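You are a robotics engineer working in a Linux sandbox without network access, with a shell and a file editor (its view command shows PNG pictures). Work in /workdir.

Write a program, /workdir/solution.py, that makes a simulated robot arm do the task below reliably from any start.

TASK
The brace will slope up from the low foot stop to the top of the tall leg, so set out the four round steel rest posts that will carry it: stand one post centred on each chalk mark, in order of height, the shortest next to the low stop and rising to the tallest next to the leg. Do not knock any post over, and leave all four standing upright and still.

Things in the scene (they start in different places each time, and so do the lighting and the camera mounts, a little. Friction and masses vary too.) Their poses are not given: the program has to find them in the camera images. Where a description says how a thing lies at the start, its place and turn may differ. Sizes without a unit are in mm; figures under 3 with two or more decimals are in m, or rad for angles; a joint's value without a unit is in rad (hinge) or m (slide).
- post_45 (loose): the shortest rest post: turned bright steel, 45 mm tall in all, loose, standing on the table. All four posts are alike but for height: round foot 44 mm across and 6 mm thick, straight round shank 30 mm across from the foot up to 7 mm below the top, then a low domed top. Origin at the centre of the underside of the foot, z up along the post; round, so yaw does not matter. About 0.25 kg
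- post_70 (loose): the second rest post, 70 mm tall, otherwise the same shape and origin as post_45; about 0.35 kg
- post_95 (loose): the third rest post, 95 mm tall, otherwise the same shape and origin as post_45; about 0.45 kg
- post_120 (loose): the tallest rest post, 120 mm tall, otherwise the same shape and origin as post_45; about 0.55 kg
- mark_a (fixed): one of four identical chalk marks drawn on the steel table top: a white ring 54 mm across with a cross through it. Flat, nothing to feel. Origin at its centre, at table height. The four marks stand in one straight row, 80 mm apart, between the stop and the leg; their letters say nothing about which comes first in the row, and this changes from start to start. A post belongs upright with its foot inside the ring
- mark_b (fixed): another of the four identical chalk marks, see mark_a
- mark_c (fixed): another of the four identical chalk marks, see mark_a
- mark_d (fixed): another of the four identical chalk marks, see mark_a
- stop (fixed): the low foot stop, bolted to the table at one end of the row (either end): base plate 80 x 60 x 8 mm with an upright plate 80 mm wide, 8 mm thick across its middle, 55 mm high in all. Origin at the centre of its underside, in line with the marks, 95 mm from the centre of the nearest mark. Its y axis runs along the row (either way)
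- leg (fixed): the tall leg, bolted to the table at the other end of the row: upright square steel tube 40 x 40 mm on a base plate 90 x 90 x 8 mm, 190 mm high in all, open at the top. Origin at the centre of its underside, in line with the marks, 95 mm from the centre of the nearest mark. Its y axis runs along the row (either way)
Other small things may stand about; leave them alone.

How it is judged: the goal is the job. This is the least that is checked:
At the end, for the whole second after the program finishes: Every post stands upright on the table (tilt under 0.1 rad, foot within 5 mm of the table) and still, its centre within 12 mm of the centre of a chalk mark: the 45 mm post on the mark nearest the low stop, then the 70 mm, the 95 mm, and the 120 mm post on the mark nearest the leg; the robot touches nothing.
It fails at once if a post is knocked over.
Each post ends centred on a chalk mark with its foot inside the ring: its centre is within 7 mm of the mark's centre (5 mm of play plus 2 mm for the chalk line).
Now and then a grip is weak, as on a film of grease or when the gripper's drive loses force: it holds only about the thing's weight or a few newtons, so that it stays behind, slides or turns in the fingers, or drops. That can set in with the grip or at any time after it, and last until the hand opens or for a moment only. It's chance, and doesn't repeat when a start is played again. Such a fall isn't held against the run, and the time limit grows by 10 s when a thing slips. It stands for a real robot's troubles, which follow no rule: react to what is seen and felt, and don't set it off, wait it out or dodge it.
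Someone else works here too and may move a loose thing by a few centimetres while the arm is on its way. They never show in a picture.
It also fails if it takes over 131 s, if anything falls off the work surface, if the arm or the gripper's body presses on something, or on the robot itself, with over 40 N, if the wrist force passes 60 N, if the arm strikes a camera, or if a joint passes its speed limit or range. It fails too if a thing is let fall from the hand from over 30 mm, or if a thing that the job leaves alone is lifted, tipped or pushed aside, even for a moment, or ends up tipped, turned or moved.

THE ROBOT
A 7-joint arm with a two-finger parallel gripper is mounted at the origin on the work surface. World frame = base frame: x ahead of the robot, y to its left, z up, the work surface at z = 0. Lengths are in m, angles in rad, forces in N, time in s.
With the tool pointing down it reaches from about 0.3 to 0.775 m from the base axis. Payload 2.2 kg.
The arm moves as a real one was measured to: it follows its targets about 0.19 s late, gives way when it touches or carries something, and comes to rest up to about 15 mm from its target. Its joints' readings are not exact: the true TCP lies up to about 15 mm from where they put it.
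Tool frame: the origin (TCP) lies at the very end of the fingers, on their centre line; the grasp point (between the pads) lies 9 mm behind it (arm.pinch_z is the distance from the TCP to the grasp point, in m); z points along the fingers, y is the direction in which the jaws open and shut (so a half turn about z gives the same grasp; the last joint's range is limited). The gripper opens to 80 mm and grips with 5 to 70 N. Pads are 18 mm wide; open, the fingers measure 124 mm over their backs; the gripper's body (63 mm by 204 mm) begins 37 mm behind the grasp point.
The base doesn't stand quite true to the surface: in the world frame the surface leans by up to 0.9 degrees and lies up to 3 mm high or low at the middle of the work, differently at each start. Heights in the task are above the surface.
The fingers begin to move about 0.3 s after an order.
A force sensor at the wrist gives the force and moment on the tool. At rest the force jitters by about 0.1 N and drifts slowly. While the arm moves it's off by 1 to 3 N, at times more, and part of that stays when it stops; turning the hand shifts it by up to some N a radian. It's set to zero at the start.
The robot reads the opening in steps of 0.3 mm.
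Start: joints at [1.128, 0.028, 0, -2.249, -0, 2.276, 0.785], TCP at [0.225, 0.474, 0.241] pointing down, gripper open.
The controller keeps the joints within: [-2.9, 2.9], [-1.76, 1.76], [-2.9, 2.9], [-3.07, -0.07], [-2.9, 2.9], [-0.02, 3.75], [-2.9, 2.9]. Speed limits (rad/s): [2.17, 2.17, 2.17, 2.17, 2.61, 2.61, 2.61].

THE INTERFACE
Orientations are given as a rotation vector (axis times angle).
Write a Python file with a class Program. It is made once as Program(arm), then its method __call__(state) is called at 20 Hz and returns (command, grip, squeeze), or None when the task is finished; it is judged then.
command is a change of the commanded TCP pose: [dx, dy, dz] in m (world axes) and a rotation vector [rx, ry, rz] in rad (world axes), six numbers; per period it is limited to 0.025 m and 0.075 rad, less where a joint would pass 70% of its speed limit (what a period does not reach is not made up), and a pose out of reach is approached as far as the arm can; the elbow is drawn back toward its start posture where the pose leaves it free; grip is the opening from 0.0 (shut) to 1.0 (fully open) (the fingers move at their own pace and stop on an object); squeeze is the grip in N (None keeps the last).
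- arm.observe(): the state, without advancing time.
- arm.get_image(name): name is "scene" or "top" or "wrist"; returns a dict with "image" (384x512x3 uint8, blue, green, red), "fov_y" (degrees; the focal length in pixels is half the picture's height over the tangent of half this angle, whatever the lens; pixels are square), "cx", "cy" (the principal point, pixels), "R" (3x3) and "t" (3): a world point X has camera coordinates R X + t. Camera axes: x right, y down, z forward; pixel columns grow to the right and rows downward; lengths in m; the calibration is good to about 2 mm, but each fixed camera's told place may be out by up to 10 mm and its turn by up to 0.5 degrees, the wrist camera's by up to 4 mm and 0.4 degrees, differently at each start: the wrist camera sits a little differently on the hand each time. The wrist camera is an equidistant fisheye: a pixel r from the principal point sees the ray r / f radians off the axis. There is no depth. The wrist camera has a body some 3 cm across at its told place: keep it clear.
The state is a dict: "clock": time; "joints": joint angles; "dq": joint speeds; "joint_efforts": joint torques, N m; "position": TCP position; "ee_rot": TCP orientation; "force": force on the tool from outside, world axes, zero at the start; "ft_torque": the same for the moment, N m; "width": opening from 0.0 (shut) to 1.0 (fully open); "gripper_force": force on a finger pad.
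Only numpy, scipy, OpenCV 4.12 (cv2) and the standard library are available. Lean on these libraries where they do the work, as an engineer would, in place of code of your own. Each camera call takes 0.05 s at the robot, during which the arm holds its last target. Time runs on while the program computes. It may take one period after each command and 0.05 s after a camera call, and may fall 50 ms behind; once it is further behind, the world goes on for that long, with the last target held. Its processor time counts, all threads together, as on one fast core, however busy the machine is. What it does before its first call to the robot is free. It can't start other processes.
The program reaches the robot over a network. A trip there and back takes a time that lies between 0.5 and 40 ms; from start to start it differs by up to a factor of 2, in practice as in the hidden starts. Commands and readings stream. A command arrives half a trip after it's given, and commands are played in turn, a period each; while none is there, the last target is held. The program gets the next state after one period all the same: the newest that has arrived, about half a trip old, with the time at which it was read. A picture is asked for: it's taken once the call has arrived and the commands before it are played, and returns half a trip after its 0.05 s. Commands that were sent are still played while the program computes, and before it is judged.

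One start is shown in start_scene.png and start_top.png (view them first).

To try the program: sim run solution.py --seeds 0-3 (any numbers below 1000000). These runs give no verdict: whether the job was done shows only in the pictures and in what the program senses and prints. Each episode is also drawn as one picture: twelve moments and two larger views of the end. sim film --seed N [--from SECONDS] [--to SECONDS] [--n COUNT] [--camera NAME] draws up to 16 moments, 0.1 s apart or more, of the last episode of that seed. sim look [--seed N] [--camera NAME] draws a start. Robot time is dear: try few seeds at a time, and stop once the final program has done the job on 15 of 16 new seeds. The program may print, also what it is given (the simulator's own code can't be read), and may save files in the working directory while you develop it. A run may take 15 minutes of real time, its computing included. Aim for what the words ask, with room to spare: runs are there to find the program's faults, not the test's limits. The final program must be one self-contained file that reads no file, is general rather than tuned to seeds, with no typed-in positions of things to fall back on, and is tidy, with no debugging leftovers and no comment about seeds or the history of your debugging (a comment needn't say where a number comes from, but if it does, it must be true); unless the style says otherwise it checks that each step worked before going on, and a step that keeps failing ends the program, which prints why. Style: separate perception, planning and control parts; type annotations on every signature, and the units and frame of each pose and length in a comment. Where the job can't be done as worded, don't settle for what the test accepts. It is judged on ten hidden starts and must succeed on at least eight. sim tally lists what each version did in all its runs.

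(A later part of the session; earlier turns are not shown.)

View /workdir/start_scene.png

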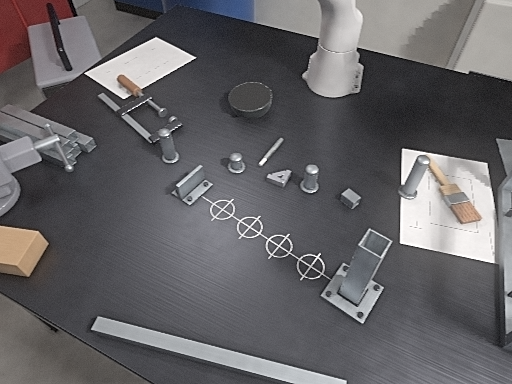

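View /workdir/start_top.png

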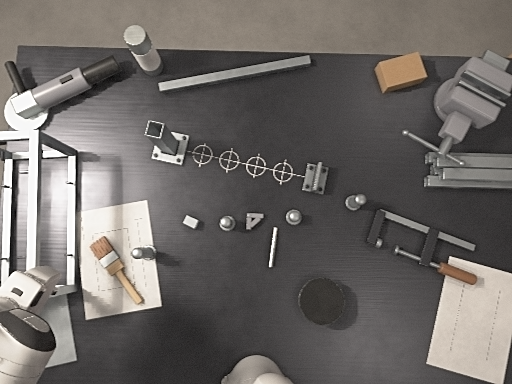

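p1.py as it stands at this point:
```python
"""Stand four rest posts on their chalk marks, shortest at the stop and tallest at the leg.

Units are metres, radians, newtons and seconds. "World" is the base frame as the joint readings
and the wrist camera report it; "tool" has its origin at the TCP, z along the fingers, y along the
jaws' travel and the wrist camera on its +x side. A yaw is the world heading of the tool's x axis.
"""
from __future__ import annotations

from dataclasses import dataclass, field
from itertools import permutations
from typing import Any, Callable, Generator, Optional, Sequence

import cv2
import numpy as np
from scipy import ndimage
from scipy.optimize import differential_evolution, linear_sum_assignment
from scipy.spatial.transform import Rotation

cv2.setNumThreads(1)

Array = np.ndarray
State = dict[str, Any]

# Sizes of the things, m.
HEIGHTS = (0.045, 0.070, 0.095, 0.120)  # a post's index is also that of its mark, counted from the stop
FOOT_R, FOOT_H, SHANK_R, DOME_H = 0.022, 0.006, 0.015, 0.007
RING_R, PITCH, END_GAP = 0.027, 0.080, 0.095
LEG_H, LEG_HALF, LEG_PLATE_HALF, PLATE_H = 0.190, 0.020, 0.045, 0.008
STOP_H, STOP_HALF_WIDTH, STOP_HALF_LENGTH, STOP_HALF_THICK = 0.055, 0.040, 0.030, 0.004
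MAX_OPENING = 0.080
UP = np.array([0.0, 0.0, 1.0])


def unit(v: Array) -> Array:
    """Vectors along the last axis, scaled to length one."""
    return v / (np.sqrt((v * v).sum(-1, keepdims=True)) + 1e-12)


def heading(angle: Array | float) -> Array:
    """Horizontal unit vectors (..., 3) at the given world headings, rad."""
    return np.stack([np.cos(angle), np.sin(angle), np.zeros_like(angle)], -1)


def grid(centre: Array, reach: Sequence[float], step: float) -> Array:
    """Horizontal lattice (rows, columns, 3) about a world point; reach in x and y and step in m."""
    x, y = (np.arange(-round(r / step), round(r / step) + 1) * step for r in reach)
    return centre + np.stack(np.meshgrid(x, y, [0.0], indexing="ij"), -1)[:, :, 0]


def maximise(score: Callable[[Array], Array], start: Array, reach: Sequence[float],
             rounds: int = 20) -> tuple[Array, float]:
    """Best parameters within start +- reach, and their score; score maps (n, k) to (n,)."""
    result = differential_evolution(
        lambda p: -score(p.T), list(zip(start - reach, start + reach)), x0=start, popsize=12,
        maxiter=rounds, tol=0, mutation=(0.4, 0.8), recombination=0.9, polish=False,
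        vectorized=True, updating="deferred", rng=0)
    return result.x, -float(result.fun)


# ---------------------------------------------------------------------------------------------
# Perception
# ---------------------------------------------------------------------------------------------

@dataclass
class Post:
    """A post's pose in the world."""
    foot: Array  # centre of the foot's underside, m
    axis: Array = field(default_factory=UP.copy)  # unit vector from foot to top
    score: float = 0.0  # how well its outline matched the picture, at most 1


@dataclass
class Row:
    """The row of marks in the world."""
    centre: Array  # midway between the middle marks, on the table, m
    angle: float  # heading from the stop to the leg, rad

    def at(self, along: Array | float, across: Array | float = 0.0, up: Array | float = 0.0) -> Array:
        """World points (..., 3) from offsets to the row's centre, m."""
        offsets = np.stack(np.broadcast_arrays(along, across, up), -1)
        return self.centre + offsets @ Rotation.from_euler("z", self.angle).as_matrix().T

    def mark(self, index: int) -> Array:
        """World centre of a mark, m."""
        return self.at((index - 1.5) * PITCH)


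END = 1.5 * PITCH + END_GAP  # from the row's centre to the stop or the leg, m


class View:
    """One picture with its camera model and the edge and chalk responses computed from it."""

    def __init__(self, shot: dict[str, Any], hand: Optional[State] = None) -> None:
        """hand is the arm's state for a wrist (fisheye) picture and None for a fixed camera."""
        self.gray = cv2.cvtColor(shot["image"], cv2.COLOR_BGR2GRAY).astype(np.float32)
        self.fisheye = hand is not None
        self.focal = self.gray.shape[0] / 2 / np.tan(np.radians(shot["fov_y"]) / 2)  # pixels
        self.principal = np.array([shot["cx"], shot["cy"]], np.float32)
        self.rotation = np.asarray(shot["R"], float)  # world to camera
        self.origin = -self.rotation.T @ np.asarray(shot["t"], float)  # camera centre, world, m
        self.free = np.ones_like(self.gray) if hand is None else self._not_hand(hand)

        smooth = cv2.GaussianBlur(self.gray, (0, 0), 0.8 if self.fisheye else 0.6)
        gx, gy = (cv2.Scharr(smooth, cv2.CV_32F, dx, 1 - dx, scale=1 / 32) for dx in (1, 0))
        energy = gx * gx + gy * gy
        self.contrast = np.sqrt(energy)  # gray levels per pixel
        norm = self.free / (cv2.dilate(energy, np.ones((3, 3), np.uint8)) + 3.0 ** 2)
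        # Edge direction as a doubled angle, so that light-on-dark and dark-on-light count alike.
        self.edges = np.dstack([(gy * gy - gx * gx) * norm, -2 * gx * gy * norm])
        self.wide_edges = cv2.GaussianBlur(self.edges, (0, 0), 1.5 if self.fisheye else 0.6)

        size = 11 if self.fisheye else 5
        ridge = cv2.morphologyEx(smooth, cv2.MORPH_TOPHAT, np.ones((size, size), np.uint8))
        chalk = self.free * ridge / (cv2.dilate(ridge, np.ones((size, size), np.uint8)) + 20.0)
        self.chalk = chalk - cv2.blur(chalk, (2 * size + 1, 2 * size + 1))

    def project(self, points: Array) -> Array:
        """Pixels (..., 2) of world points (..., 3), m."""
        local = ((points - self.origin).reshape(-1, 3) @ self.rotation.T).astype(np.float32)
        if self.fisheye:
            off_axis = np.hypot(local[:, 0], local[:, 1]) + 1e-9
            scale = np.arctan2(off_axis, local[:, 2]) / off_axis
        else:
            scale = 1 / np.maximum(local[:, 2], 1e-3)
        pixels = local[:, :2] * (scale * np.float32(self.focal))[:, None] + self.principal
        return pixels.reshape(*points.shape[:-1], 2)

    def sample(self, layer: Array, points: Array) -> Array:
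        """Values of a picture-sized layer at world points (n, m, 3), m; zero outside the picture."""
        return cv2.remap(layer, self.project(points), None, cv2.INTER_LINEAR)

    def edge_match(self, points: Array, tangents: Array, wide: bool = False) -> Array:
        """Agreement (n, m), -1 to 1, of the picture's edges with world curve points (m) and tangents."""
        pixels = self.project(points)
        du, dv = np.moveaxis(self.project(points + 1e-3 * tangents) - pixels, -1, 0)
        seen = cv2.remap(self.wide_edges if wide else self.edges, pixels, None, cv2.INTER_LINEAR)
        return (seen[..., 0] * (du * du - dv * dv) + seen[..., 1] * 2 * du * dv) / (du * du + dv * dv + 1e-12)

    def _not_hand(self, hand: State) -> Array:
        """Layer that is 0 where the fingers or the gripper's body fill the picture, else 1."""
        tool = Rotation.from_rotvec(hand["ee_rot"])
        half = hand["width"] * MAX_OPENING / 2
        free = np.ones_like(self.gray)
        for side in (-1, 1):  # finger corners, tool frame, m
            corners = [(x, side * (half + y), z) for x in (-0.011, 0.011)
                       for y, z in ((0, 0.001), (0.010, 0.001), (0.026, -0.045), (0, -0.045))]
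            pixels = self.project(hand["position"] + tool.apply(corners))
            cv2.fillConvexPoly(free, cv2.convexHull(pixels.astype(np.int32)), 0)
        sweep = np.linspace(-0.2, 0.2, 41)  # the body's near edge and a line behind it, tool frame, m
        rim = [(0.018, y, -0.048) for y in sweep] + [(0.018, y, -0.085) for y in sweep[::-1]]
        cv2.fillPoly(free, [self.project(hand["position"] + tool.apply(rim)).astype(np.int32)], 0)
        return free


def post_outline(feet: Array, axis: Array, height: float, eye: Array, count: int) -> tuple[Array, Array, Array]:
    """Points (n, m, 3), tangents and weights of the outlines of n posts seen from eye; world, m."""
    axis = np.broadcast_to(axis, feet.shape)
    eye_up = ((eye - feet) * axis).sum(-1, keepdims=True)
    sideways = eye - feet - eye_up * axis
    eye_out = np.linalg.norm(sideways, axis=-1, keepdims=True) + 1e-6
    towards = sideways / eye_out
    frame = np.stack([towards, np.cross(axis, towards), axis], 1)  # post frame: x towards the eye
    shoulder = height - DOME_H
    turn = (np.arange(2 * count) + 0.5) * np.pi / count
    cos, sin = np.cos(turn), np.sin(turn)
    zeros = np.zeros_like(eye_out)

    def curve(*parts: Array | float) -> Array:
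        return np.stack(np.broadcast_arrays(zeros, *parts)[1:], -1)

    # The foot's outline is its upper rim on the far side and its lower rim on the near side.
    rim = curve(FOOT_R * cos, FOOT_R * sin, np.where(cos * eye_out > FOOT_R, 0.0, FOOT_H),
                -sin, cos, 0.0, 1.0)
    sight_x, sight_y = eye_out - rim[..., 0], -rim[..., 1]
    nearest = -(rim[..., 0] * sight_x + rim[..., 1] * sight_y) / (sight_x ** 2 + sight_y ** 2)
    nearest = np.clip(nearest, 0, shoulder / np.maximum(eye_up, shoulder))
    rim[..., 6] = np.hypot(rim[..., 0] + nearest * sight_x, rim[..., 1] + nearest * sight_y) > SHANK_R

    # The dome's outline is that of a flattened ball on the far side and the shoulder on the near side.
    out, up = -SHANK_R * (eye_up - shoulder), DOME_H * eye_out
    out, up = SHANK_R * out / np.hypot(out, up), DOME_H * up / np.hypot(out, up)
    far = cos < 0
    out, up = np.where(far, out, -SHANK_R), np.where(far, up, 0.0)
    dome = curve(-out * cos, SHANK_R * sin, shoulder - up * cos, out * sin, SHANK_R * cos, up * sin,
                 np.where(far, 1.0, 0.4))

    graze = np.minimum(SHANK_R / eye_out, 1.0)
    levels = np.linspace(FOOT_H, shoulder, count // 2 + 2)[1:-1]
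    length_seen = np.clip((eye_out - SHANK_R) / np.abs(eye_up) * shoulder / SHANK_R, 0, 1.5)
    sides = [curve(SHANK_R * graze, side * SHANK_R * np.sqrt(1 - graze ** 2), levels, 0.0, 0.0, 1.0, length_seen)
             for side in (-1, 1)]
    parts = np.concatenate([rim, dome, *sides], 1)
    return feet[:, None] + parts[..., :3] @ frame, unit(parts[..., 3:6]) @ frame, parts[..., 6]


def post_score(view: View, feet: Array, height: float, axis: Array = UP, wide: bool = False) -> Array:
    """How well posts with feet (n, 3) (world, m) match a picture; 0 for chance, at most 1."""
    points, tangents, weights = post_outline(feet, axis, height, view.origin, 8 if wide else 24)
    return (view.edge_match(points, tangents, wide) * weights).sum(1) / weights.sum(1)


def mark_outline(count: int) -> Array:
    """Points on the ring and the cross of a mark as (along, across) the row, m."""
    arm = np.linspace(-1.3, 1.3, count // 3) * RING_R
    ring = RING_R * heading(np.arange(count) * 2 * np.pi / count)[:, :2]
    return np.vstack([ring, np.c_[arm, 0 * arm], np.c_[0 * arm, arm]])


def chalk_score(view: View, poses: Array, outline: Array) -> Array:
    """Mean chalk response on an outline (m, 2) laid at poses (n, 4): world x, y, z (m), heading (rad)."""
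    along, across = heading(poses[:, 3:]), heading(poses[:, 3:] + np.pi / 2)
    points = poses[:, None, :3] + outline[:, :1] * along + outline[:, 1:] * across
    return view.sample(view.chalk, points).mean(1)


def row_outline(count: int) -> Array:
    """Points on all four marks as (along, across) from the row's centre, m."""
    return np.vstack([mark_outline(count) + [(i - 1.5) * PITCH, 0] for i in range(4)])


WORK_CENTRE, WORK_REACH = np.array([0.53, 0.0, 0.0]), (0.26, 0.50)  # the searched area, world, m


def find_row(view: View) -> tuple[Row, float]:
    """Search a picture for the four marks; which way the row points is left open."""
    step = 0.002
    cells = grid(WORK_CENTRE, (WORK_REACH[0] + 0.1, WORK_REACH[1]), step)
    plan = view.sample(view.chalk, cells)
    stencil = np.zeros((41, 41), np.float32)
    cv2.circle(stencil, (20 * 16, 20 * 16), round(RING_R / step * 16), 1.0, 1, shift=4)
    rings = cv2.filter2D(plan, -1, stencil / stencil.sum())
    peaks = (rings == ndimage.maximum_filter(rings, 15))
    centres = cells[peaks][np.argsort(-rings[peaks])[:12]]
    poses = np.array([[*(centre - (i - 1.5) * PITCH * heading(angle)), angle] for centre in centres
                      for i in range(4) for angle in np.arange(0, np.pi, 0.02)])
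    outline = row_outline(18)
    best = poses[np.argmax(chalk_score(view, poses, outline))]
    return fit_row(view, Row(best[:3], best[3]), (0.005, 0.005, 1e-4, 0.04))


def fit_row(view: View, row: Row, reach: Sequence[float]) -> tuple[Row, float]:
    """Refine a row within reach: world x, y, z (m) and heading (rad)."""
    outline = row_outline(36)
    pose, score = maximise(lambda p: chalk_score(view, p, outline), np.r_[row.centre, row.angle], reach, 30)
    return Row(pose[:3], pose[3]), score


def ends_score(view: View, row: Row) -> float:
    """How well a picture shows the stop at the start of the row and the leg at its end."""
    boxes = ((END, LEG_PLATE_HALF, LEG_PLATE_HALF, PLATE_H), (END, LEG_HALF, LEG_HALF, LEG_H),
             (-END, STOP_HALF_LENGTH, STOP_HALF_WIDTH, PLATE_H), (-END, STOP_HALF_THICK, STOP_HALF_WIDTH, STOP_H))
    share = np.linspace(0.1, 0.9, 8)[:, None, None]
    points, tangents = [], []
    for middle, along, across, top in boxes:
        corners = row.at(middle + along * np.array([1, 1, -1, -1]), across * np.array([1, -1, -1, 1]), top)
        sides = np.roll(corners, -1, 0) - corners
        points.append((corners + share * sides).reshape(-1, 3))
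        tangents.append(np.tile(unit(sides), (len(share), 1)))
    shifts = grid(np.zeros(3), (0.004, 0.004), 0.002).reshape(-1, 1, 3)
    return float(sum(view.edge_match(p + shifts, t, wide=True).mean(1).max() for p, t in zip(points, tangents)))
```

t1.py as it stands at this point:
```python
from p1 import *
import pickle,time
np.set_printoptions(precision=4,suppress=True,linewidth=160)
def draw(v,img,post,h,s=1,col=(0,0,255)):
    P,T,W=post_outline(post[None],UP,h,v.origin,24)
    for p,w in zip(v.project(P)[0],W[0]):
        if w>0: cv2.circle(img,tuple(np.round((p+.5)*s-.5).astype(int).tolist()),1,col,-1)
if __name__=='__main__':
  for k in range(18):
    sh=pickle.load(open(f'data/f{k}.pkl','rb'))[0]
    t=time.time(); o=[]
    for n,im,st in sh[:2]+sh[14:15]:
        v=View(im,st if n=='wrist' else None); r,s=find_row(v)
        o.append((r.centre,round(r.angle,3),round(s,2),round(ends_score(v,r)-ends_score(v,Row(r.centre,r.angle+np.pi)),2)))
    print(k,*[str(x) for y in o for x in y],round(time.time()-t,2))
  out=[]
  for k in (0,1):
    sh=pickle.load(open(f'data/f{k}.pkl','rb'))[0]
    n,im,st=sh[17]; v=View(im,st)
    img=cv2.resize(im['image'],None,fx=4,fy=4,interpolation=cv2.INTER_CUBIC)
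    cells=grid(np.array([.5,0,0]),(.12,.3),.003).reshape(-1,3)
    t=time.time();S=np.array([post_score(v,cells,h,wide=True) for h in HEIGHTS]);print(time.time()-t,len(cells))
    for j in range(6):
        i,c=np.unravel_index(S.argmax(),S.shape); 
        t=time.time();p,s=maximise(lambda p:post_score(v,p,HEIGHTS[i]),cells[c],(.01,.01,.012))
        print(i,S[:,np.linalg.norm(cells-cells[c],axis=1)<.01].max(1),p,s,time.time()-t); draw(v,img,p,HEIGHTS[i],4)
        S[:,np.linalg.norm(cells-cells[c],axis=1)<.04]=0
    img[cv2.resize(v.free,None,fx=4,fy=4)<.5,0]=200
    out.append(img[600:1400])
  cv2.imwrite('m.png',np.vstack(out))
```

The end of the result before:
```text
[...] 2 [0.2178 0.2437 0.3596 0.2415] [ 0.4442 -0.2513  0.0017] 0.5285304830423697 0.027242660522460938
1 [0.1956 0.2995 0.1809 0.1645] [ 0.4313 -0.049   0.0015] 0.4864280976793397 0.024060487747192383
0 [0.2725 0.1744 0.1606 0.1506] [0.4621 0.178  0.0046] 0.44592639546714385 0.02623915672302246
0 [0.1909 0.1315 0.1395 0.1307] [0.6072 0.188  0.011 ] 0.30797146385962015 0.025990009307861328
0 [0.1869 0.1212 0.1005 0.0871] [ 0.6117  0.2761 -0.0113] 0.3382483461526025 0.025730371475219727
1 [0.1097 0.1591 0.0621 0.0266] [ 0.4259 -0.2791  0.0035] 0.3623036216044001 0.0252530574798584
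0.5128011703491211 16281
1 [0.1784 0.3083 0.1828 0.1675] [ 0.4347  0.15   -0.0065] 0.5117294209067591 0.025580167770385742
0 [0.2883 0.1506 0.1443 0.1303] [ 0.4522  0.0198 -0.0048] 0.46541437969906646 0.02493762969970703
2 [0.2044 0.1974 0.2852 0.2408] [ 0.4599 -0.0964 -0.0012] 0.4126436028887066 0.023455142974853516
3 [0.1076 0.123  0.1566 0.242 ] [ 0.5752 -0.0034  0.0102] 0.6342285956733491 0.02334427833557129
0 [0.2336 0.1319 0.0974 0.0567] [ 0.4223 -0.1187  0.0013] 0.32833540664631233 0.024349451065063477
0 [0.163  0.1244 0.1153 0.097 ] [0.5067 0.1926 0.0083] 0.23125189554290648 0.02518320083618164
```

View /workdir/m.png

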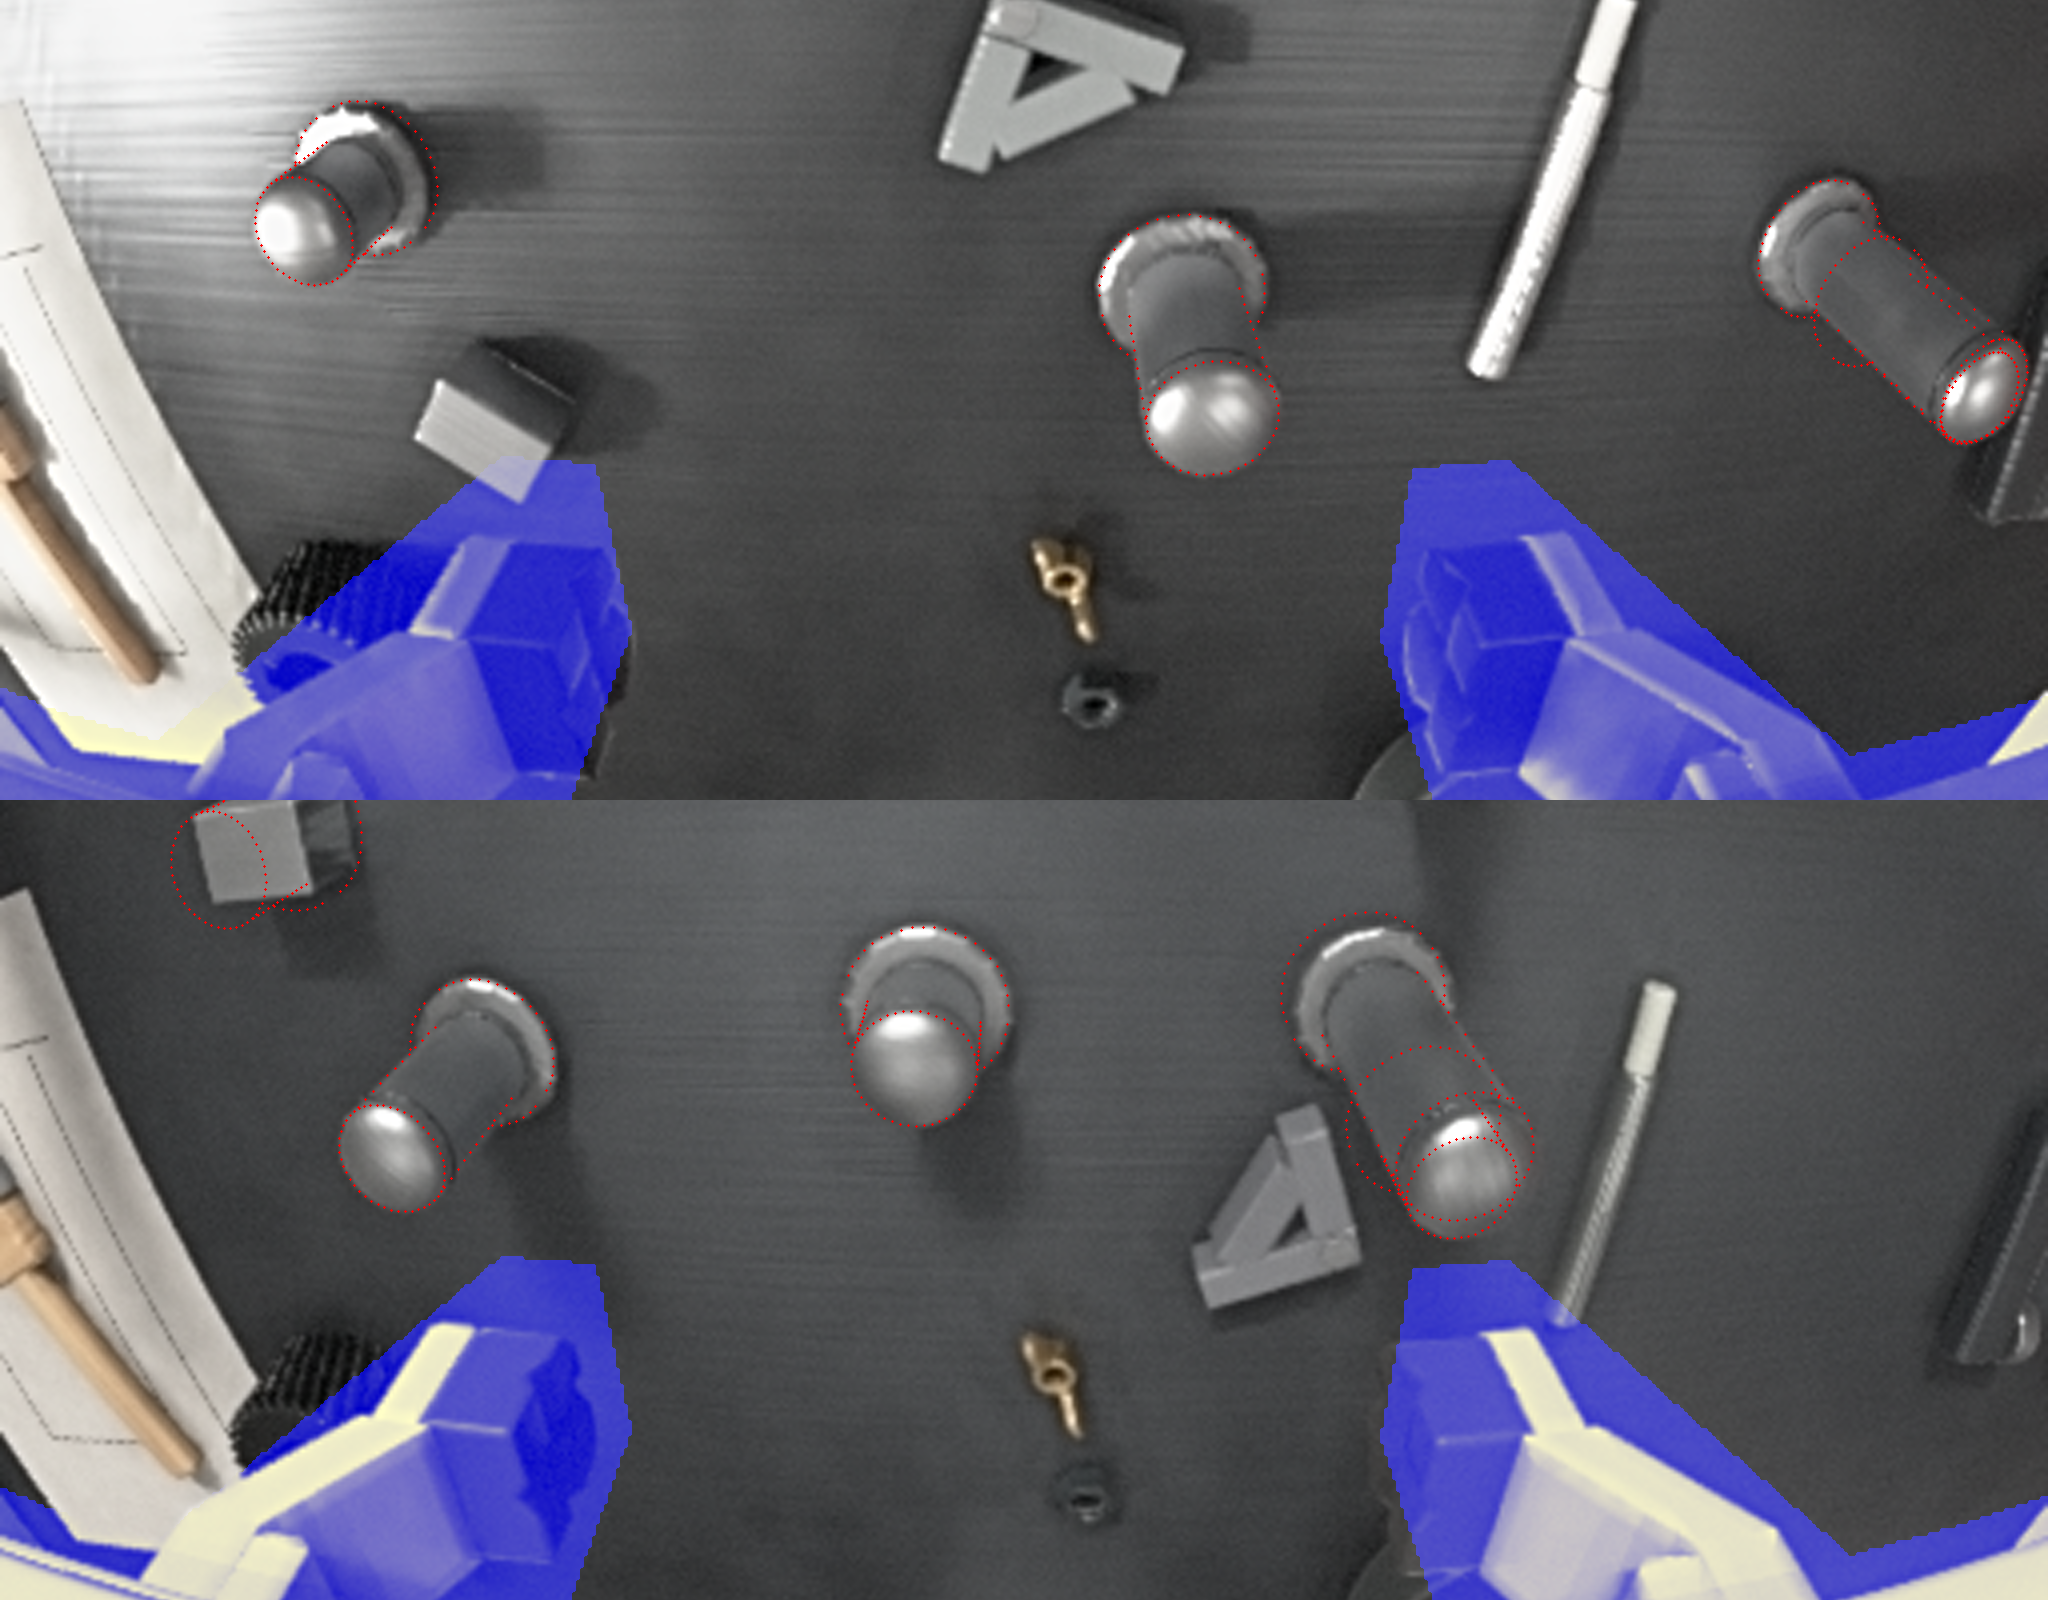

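```bash
cd /workdir; cat > t2.py <<'E'
import pickle,numpy as np
from scipy.optimize import least_squares
from scipy.signal import lfilter
sh,log=pickle.load(open('data/f0.pkl','rb'))
t=np.array([l[0]['clock'] for l in log]); P=np.array([l[0]['position'] for l in log]); C=np.array([l[1] for l in log])
print(np.round(np.diff(t)[:50],3))
T=np.arange(0,t[-1],.005); Ci=np.array([np.interp(T,t,c) for c in C.T]).T
def f(p):
    a=np.exp(-.005/p[1]); F=lfilter([1-a],[1,-a],Ci-Ci[0],axis=0)+Ci[0]
    return (np.array([np.interp(t-p[0],T,c) for c in F.T]).T-P).ravel()
r=least_squares(f,[.1,.1]);print(r.x,np.std(r.fun))
E
python3 t2.py
python3 - <<'E'
s=open('/workdir/p1.py').read()
a=s.index("        smooth = cv2.GaussianBlur(self.gray"); b=s.index("    def project(")
s=s[:a]+'''        smooth = cv2.GaussianBlur(self.gray, (0, 0), 0.8 if self.fisheye else 0.6)
        line = max(3, int(self.focal * 0.0045 / self.origin[2]) | 1)  # just wider than a chalk line, pixels
        solid = smooth
        if self.fisheye:  # close up, chalk is thinner than any part of a post and can be wiped out
            solid = cv2.morphologyEx(smooth, cv2.MORPH_OPEN, cv2.getStructuringElement(cv2.MORPH_ELLIPSE, (line, line)))
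        energy = sum(g * g for g in gradients(smooth))
        self.contrast = np.sqrt(energy)  # gray levels per pixel
        norm = self.free / (cv2.dilate(energy, np.ones((3, 3), np.uint8)) + 2.5 ** 2)
        # Edge direction as a doubled angle, so that light-on-dark and dark-on-light count alike.
        gx, gy = gradients(solid)
        self.edges = np.dstack([(gy * gy - gx * gx) * norm, -2 * gx * gy * norm])
        self.wide_edges = cv2.GaussianBlur(self.edges, (0, 0), 1.5 if self.fisheye else 0.6)

        box = np.ones((line + 2, line + 2), np.uint8)
        ridge = cv2.morphologyEx(smooth, cv2.MORPH_TOPHAT, box)
        chalk = self.free * ridge / (cv2.dilate(ridge, box) + 20.0)
        self.chalk = chalk - cv2.blur(chalk, (2 * line + 5, 2 * line + 5))

'''+s[b:]
s=s.replace('''class View:''','''def gradients(gray: Array) -> list[Array]:
    """Slopes of a picture to the right and downward, gray levels per pixel."""
    return [cv2.Scharr(gray, cv2.CV_32F, dx, 1 - dx, scale=1 / 32) for dx in (1, 0)]


class View:''')
s=s.replace('''    # The foot's outline is its upper rim on the far side and its lower rim on the near side.
    rim = curve(FOOT_R * cos, FOOT_R * sin, np.where(cos * eye_out > FOOT_R, 0.0, FOOT_H),
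                -sin, cos, 0.0, 1.0)
''','''    # The foot shows as its upper rim, less what the shank hides, and as the root of the shank.
    rim = curve(FOOT_R * cos, FOOT_R * sin, FOOT_H, -sin, cos, 0.0, 1.0)
    near = turn[cos > 0.3]
    root = curve(SHANK_R * np.cos(near), SHANK_R * np.sin(near), FOOT_H, -np.sin(near), np.cos(near), 0.0,
                 0.6 * (np.cos(near) * eye_out > SHANK_R))
''').replace("[rim, dome, *sides]","[rim, root, dome, *sides]").replace("shoulder / SHANK_R, 0, 1.5)","shoulder / SHANK_R, 0, 1.0)")
s+='''

def find_posts(views: Sequence[View], row: Row) -> list[Post]:
    """Search the work area for the four standing posts, in order of height."""
    step = 0.004
    cells = grid(WORK_CENTRE + row.centre * UP, WORK_REACH, step)
    busy = ndimage.uniform_filter(np.minimum(views[0].sample(views[0].contrast, cells), 15), 9) > 2.5
    print(busy.mean())
    scores = np.zeros((len(views), len(HEIGHTS), *busy.shape))
    for view, maps in zip(views, scores):
        shown = busy & (view.sample(view.free, cells) > 0.5)
        for height, layer in zip(HEIGHTS, maps):
            layer[shown] = post_score(view, cells[shown], height, wide=True)
    total = ndimage.maximum_filter(scores, (1, 1, 3, 3)).sum(0)
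    total = ndimage.gaussian_filter(total, (0, .7, .7))
    best = total.max(0)
    peaks = np.argwhere(best == ndimage.maximum_filter(best, 15))
    peaks = peaks[np.argsort(-best[tuple(peaks.T)])[:8]]
    table = ndimage.maximum_filter(total, (1, 5, 5))[:, peaks[:, 0], peaks[:, 1]]
    print(np.round(table,2))
    return [Post(cells[tuple(peaks[j])], score=table[i, j]) for i, j in zip(*linear_sum_assignment(-table))]
'''
open('/workdir/p1.py','w').write(s)
E
cat > t3.py <<'E'
from t1 import *
out=[]
for k in range(18):
    sh=pickle.load(open(f'data/f{k}.pkl','rb'))[0]
    t=time.time()
    V=[View(sh[1][1]),View(sh[0][1])]
    R=[find_row(v)[0] for v in V]
    V[1].origin+=R[0].centre-R[1].centre
    ps=find_posts(V,R[0]); print(k,time.time()-t,[np.round(p.score,2) for p in ps])
    img=sh[0][1]['image'].copy()
    for p,h in zip(ps,HEIGHTS): draw(V[1],img,p.foot,h)
    out.append(img[60:300])
cv2.imwrite('m.png',np.vstack([np.hstack(out[i:i+3]) for i in range(0,18,3)]))
E
OMP_NUM_THREADS=1 python3 t3.py
```

View /workdir/m.png

```text
[0.233 0.05  0.05  0.05  0.05  0.05  0.05  0.05  0.05  0.05  0.05  0.05
 0.05  0.05  0.05  0.05  0.05  0.05  0.05  0.05  0.05  0.05  0.05  0.05
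 0.05  0.05  0.05  0.05  0.05  0.05  0.05  0.05  0.05  0.05  0.05  0.05
 0.05  0.05  0.05  0.05  0.05  0.05  0.05  0.05  0.05  0.05  0.05  0.05
 0.05  0.05 ]
[0.18740865 0.0225986 ] 0.0030507980242801816
0.40987196253155317
[[0.64 0.76 0.5  0.55 0.39 0.37 0.29 0.29]
 [0.78 0.57 0.64 0.51 0.3  0.32 0.35 0.35]
 [0.61 0.49 0.75 0.5  0.33 0.28 0.35 0.29]
 [0.59 0.41 0.58 0.64 0.3  0.2  0.34 0.25]]
0 1.2905254364013672 [np.float64(0.76), np.float64(0.78), np.float64(0.75), np.float64(0.64)]
0.4555518384477358
[[0.65 0.53 0.74 0.59 0.42 0.42 0.35 0.35]
 [0.7  0.51 0.69 0.73 0.36 0.34 0.2  0.22]
 [0.85 0.6  0.62 0.57 0.33 0.22 0.17 0.19]
 [0.69 0.78 0.58 0.49 0.29 0.26 0.12 0.17]]
1 1.3250536918640137 [np.float64(0.74), np.float64(0.73), np.float64(0.85), np.float64(0.78)]
0.3928408503391016
[[0.5  0.73 0.61 0.58 0.42 0.34 0.34 0.3 ]
 [0.52 0.56 0.72 0.63 0.38 0.27 0.32 0.3 ]
 [0.53 0.47 0.53 0.71 0.36 0.23 0.3  0.3 ]
 [0.75 0.45 0.46 0.58 0.33 0.21 0.34 0.29]]
2 1.1750097274780273 [np.float64(0.73), np.float64(0.72), np.float64(0.71), np.float64(0.75)]
0.3903470089109212
[[0.58 0.65 0.64 0.73 0.41 0.38 0.28 0.36]
 [0.65 0.69 0.77 0.55 0.31 0.29 0.32 0.28]
 [0.78 0.68 0.55 0.49 0.28 0.27 0.37 0.25]
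 [0.59 0.78 0.48 0.42 0.26 0.27 0.37 0.23]]
3 1.157083511352539 [np.float64(0.73), np.float64(0.77), np.float64(0.78), np.float64(0.78)]
0.40196466044220064
[[0.67 0.65 0.5  0.68 0.41 0.3  0.34 0.27]
 [0.73 0.78 0.54 0.48 0.35 0.35 0.21 0.29]
 [0.84 0.6  0.63 0.43 0.32 0.29 0.18 0.32]
 [0.68 0.55 0.75 0.37 0.29 0.26 0.18 0.33]]
4 1.2310454845428467 [np.float64(0.68), np.float64(0.78), np.float64(0.84), np.float64(0.75)]
0.4804598400291962
[[0.65 0.55 0.51 0.45 0.29 0.43 0.38 0.38]
 [0.5  0.61 0.5  0.34 0.33 0.41 0.34 0.25]
 [0.47 0.49 0.54 0.32 0.45 0.38 0.37 0.24]
 [0.38 0.46 0.6  0.27 0.33 0.37 0.36 0.2 ]]
5 1.4026381969451904 [np.float64(0.65), np.float64(0.61), np.float64(0.45), np.float64(0.6)]
0.35336516529302636
[[0.55 0.65 0.72 0.45 0.4  0.35 0.36 0.35]
 [0.56 0.83 0.6  0.53 0.33 0.39 0.24 0.28]
 [0.7  0.58 0.56 0.71 0.34 0.36 0.24 0.24]
 [0.9  0.52 0.54 0.59 0.36 0.32 0.18 0.25]]
6 1.1042284965515137 [np.float64(0.72), np.float64(0.83), np.float64(0.71), np.float64(0.9)]
0.3817706274140081
[[0.52 0.58 0.58 0.71 0.38 0.38 0.36 0.32]
 [0.63 0.64 0.71 0.52 0.3  0.27 0.34 0.31]
 [0.8  0.66 0.51 0.44 0.26 0.21 0.24 0.31]
 [0.59 0.77 0.5  0.38 0.24 0.18 0.18 0.28]]
7 1.2446503639221191 [np.float64(0.71), np.float64(0.71), np.float64(0.8), np.float64(0.77)]
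0.3773607858641769
[[0.55 0.74 0.76 0.41 0.39 0.36 0.36 0.32]
 [0.71 0.83 0.65 0.45 0.28 0.28 0.32 0.34]
 [0.85 0.65 0.63 0.5  0.27 0.24 0.31 0.33]
 [0.65 0.61 0.56 0.68 0.26 0.23 0.28 0.34]]
8 1.2323949337005615 [np.float64(0.76), np.float64(0.83), np.float64(0.85), np.float64(0.68)]
0.43855113895562786
[[0.55 0.77 0.67 0.47 0.37 0.37 0.36 0.23]
 [0.61 0.61 0.73 0.47 0.38 0.26 0.24 0.29]
 [0.73 0.58 0.57 0.61 0.35 0.25 0.21 0.32]
 [0.86 0.52 0.49 0.5  0.26 0.22 0.25 0.33]]
9 1.4767265319824219 [np.float64(0.77), np.float64(0.73), np.float64(0.61), np.float64(0.86)]
0.3598430704662267
[[0.59 0.69 0.47 0.3  0.45 0.35 0.34 0.31]
 [0.66 0.55 0.64 0.22 0.41 0.26 0.29 0.23]
 [0.77 0.5  0.54 0.32 0.36 0.2  0.31 0.24]
 [0.62 0.45 0.45 0.46 0.35 0.23 0.31 0.22]]
10 1.2725160121917725 [np.float64(0.69), np.float64(0.64), np.float64(0.77), np.float64(0.46)]
0.3927800249384143
[[0.57 0.9  0.5  0.55 0.38 0.36 0.32 0.34]
 [0.73 0.68 0.55 0.77 0.33 0.28 0.33 0.36]
 [0.92 0.61 0.55 0.56 0.32 0.22 0.36 0.3 ]
 [0.68 0.55 0.78 0.51 0.32 0.27 0.32 0.18]]
11 1.1714227199554443 [np.float64(0.9), np.float64(0.77), np.float64(0.92), np.float64(0.78)]
0.395243453666251
[[0.54 0.62 0.64 0.65 0.39 0.35 0.36 0.34]
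 [0.55 0.71 0.79 0.43 0.24 0.38 0.34 0.29]
 [0.68 0.84 0.58 0.39 0.22 0.32 0.26 0.25]
 [0.87 0.66 0.56 0.41 0.23 0.26 0.26 0.25]]
12 1.2890677452087402 [np.float64(0.65), np.float64(0.79), np.float64(0.84), np.float64(0.87)]
0.3968249140841215
[[0.72 0.8  0.56 0.47 0.46 0.36 0.35 0.31]
 [0.78 0.58 0.76 0.56 0.39 0.29 0.26 0.31]
 [0.88 0.43 0.53 0.57 0.36 0.24 0.24 0.32]
 [0.73 0.42 0.52 0.73 0.32 0.26 0.2  0.29]]
13 1.0995557308197021 [np.float64(0.8), np.float64(0.76), np.float64(0.88), np.float64(0.73)]
0.36939265837413704
[[0.66 0.57 0.69 0.61 0.39 0.36 0.34 0.34]
 [0.72 0.69 0.86 0.45 0.34 0.26 0.32 0.29]
 [0.77 0.86 0.68 0.39 0.31 0.2  0.3  0.28]
 [0.88 0.64 0.68 0.28 0.31 0.25 0.25 0.27]]
14 1.0322065353393555 [np.float64(0.61), np.float64(0.86), np.float64(0.86), np.float64(0.88)]
0.44581977433776343
[[0.53 0.55 0.61 0.63 0.4  0.35 0.35 0.33]
 [0.63 0.55 0.75 0.47 0.32 0.34 0.28 0.29]
 [0.82 0.64 0.54 0.4  0.27 0.31 0.25 0.2 ]
 [0.61 0.78 0.51 0.37 0.25 0.3  0.23 0.21]]
15 1.2782104015350342 [np.float64(0.63), np.float64(0.75), np.float64(0.82), np.float64(0.78)]
0.4750767920683677
[[0.65 0.78 0.62 0.57 0.37 0.37 0.36 0.36]
 [0.81 0.58 0.64 0.5  0.32 0.33 0.29 0.31]
 [0.65 0.49 0.76 0.5  0.33 0.31 0.21 0.29]
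 [0.6  0.4  0.6  0.59 0.31 0.31 0.25 0.27]]
16 1.3430202007293701 [np.float64(0.78), np.float64(0.81), np.float64(0.76), np.float64(0.59)]
0.35637602262704904
[[0.53 0.48 0.53 0.65 0.38 0.38 0.37 0.34]
 [0.71 0.61 0.53 0.53 0.35 0.33 0.34 0.26]
 [0.54 0.7  0.57 0.53 0.35 0.27 0.26 0.22]
 [0.5  0.56 0.66 0.45 0.36 0.24 0.2  0.23]]
17 1.0294196605682373 [np.float64(0.65), np.float64(0.71), np.float64(0.7), np.float64(0.66)]
```

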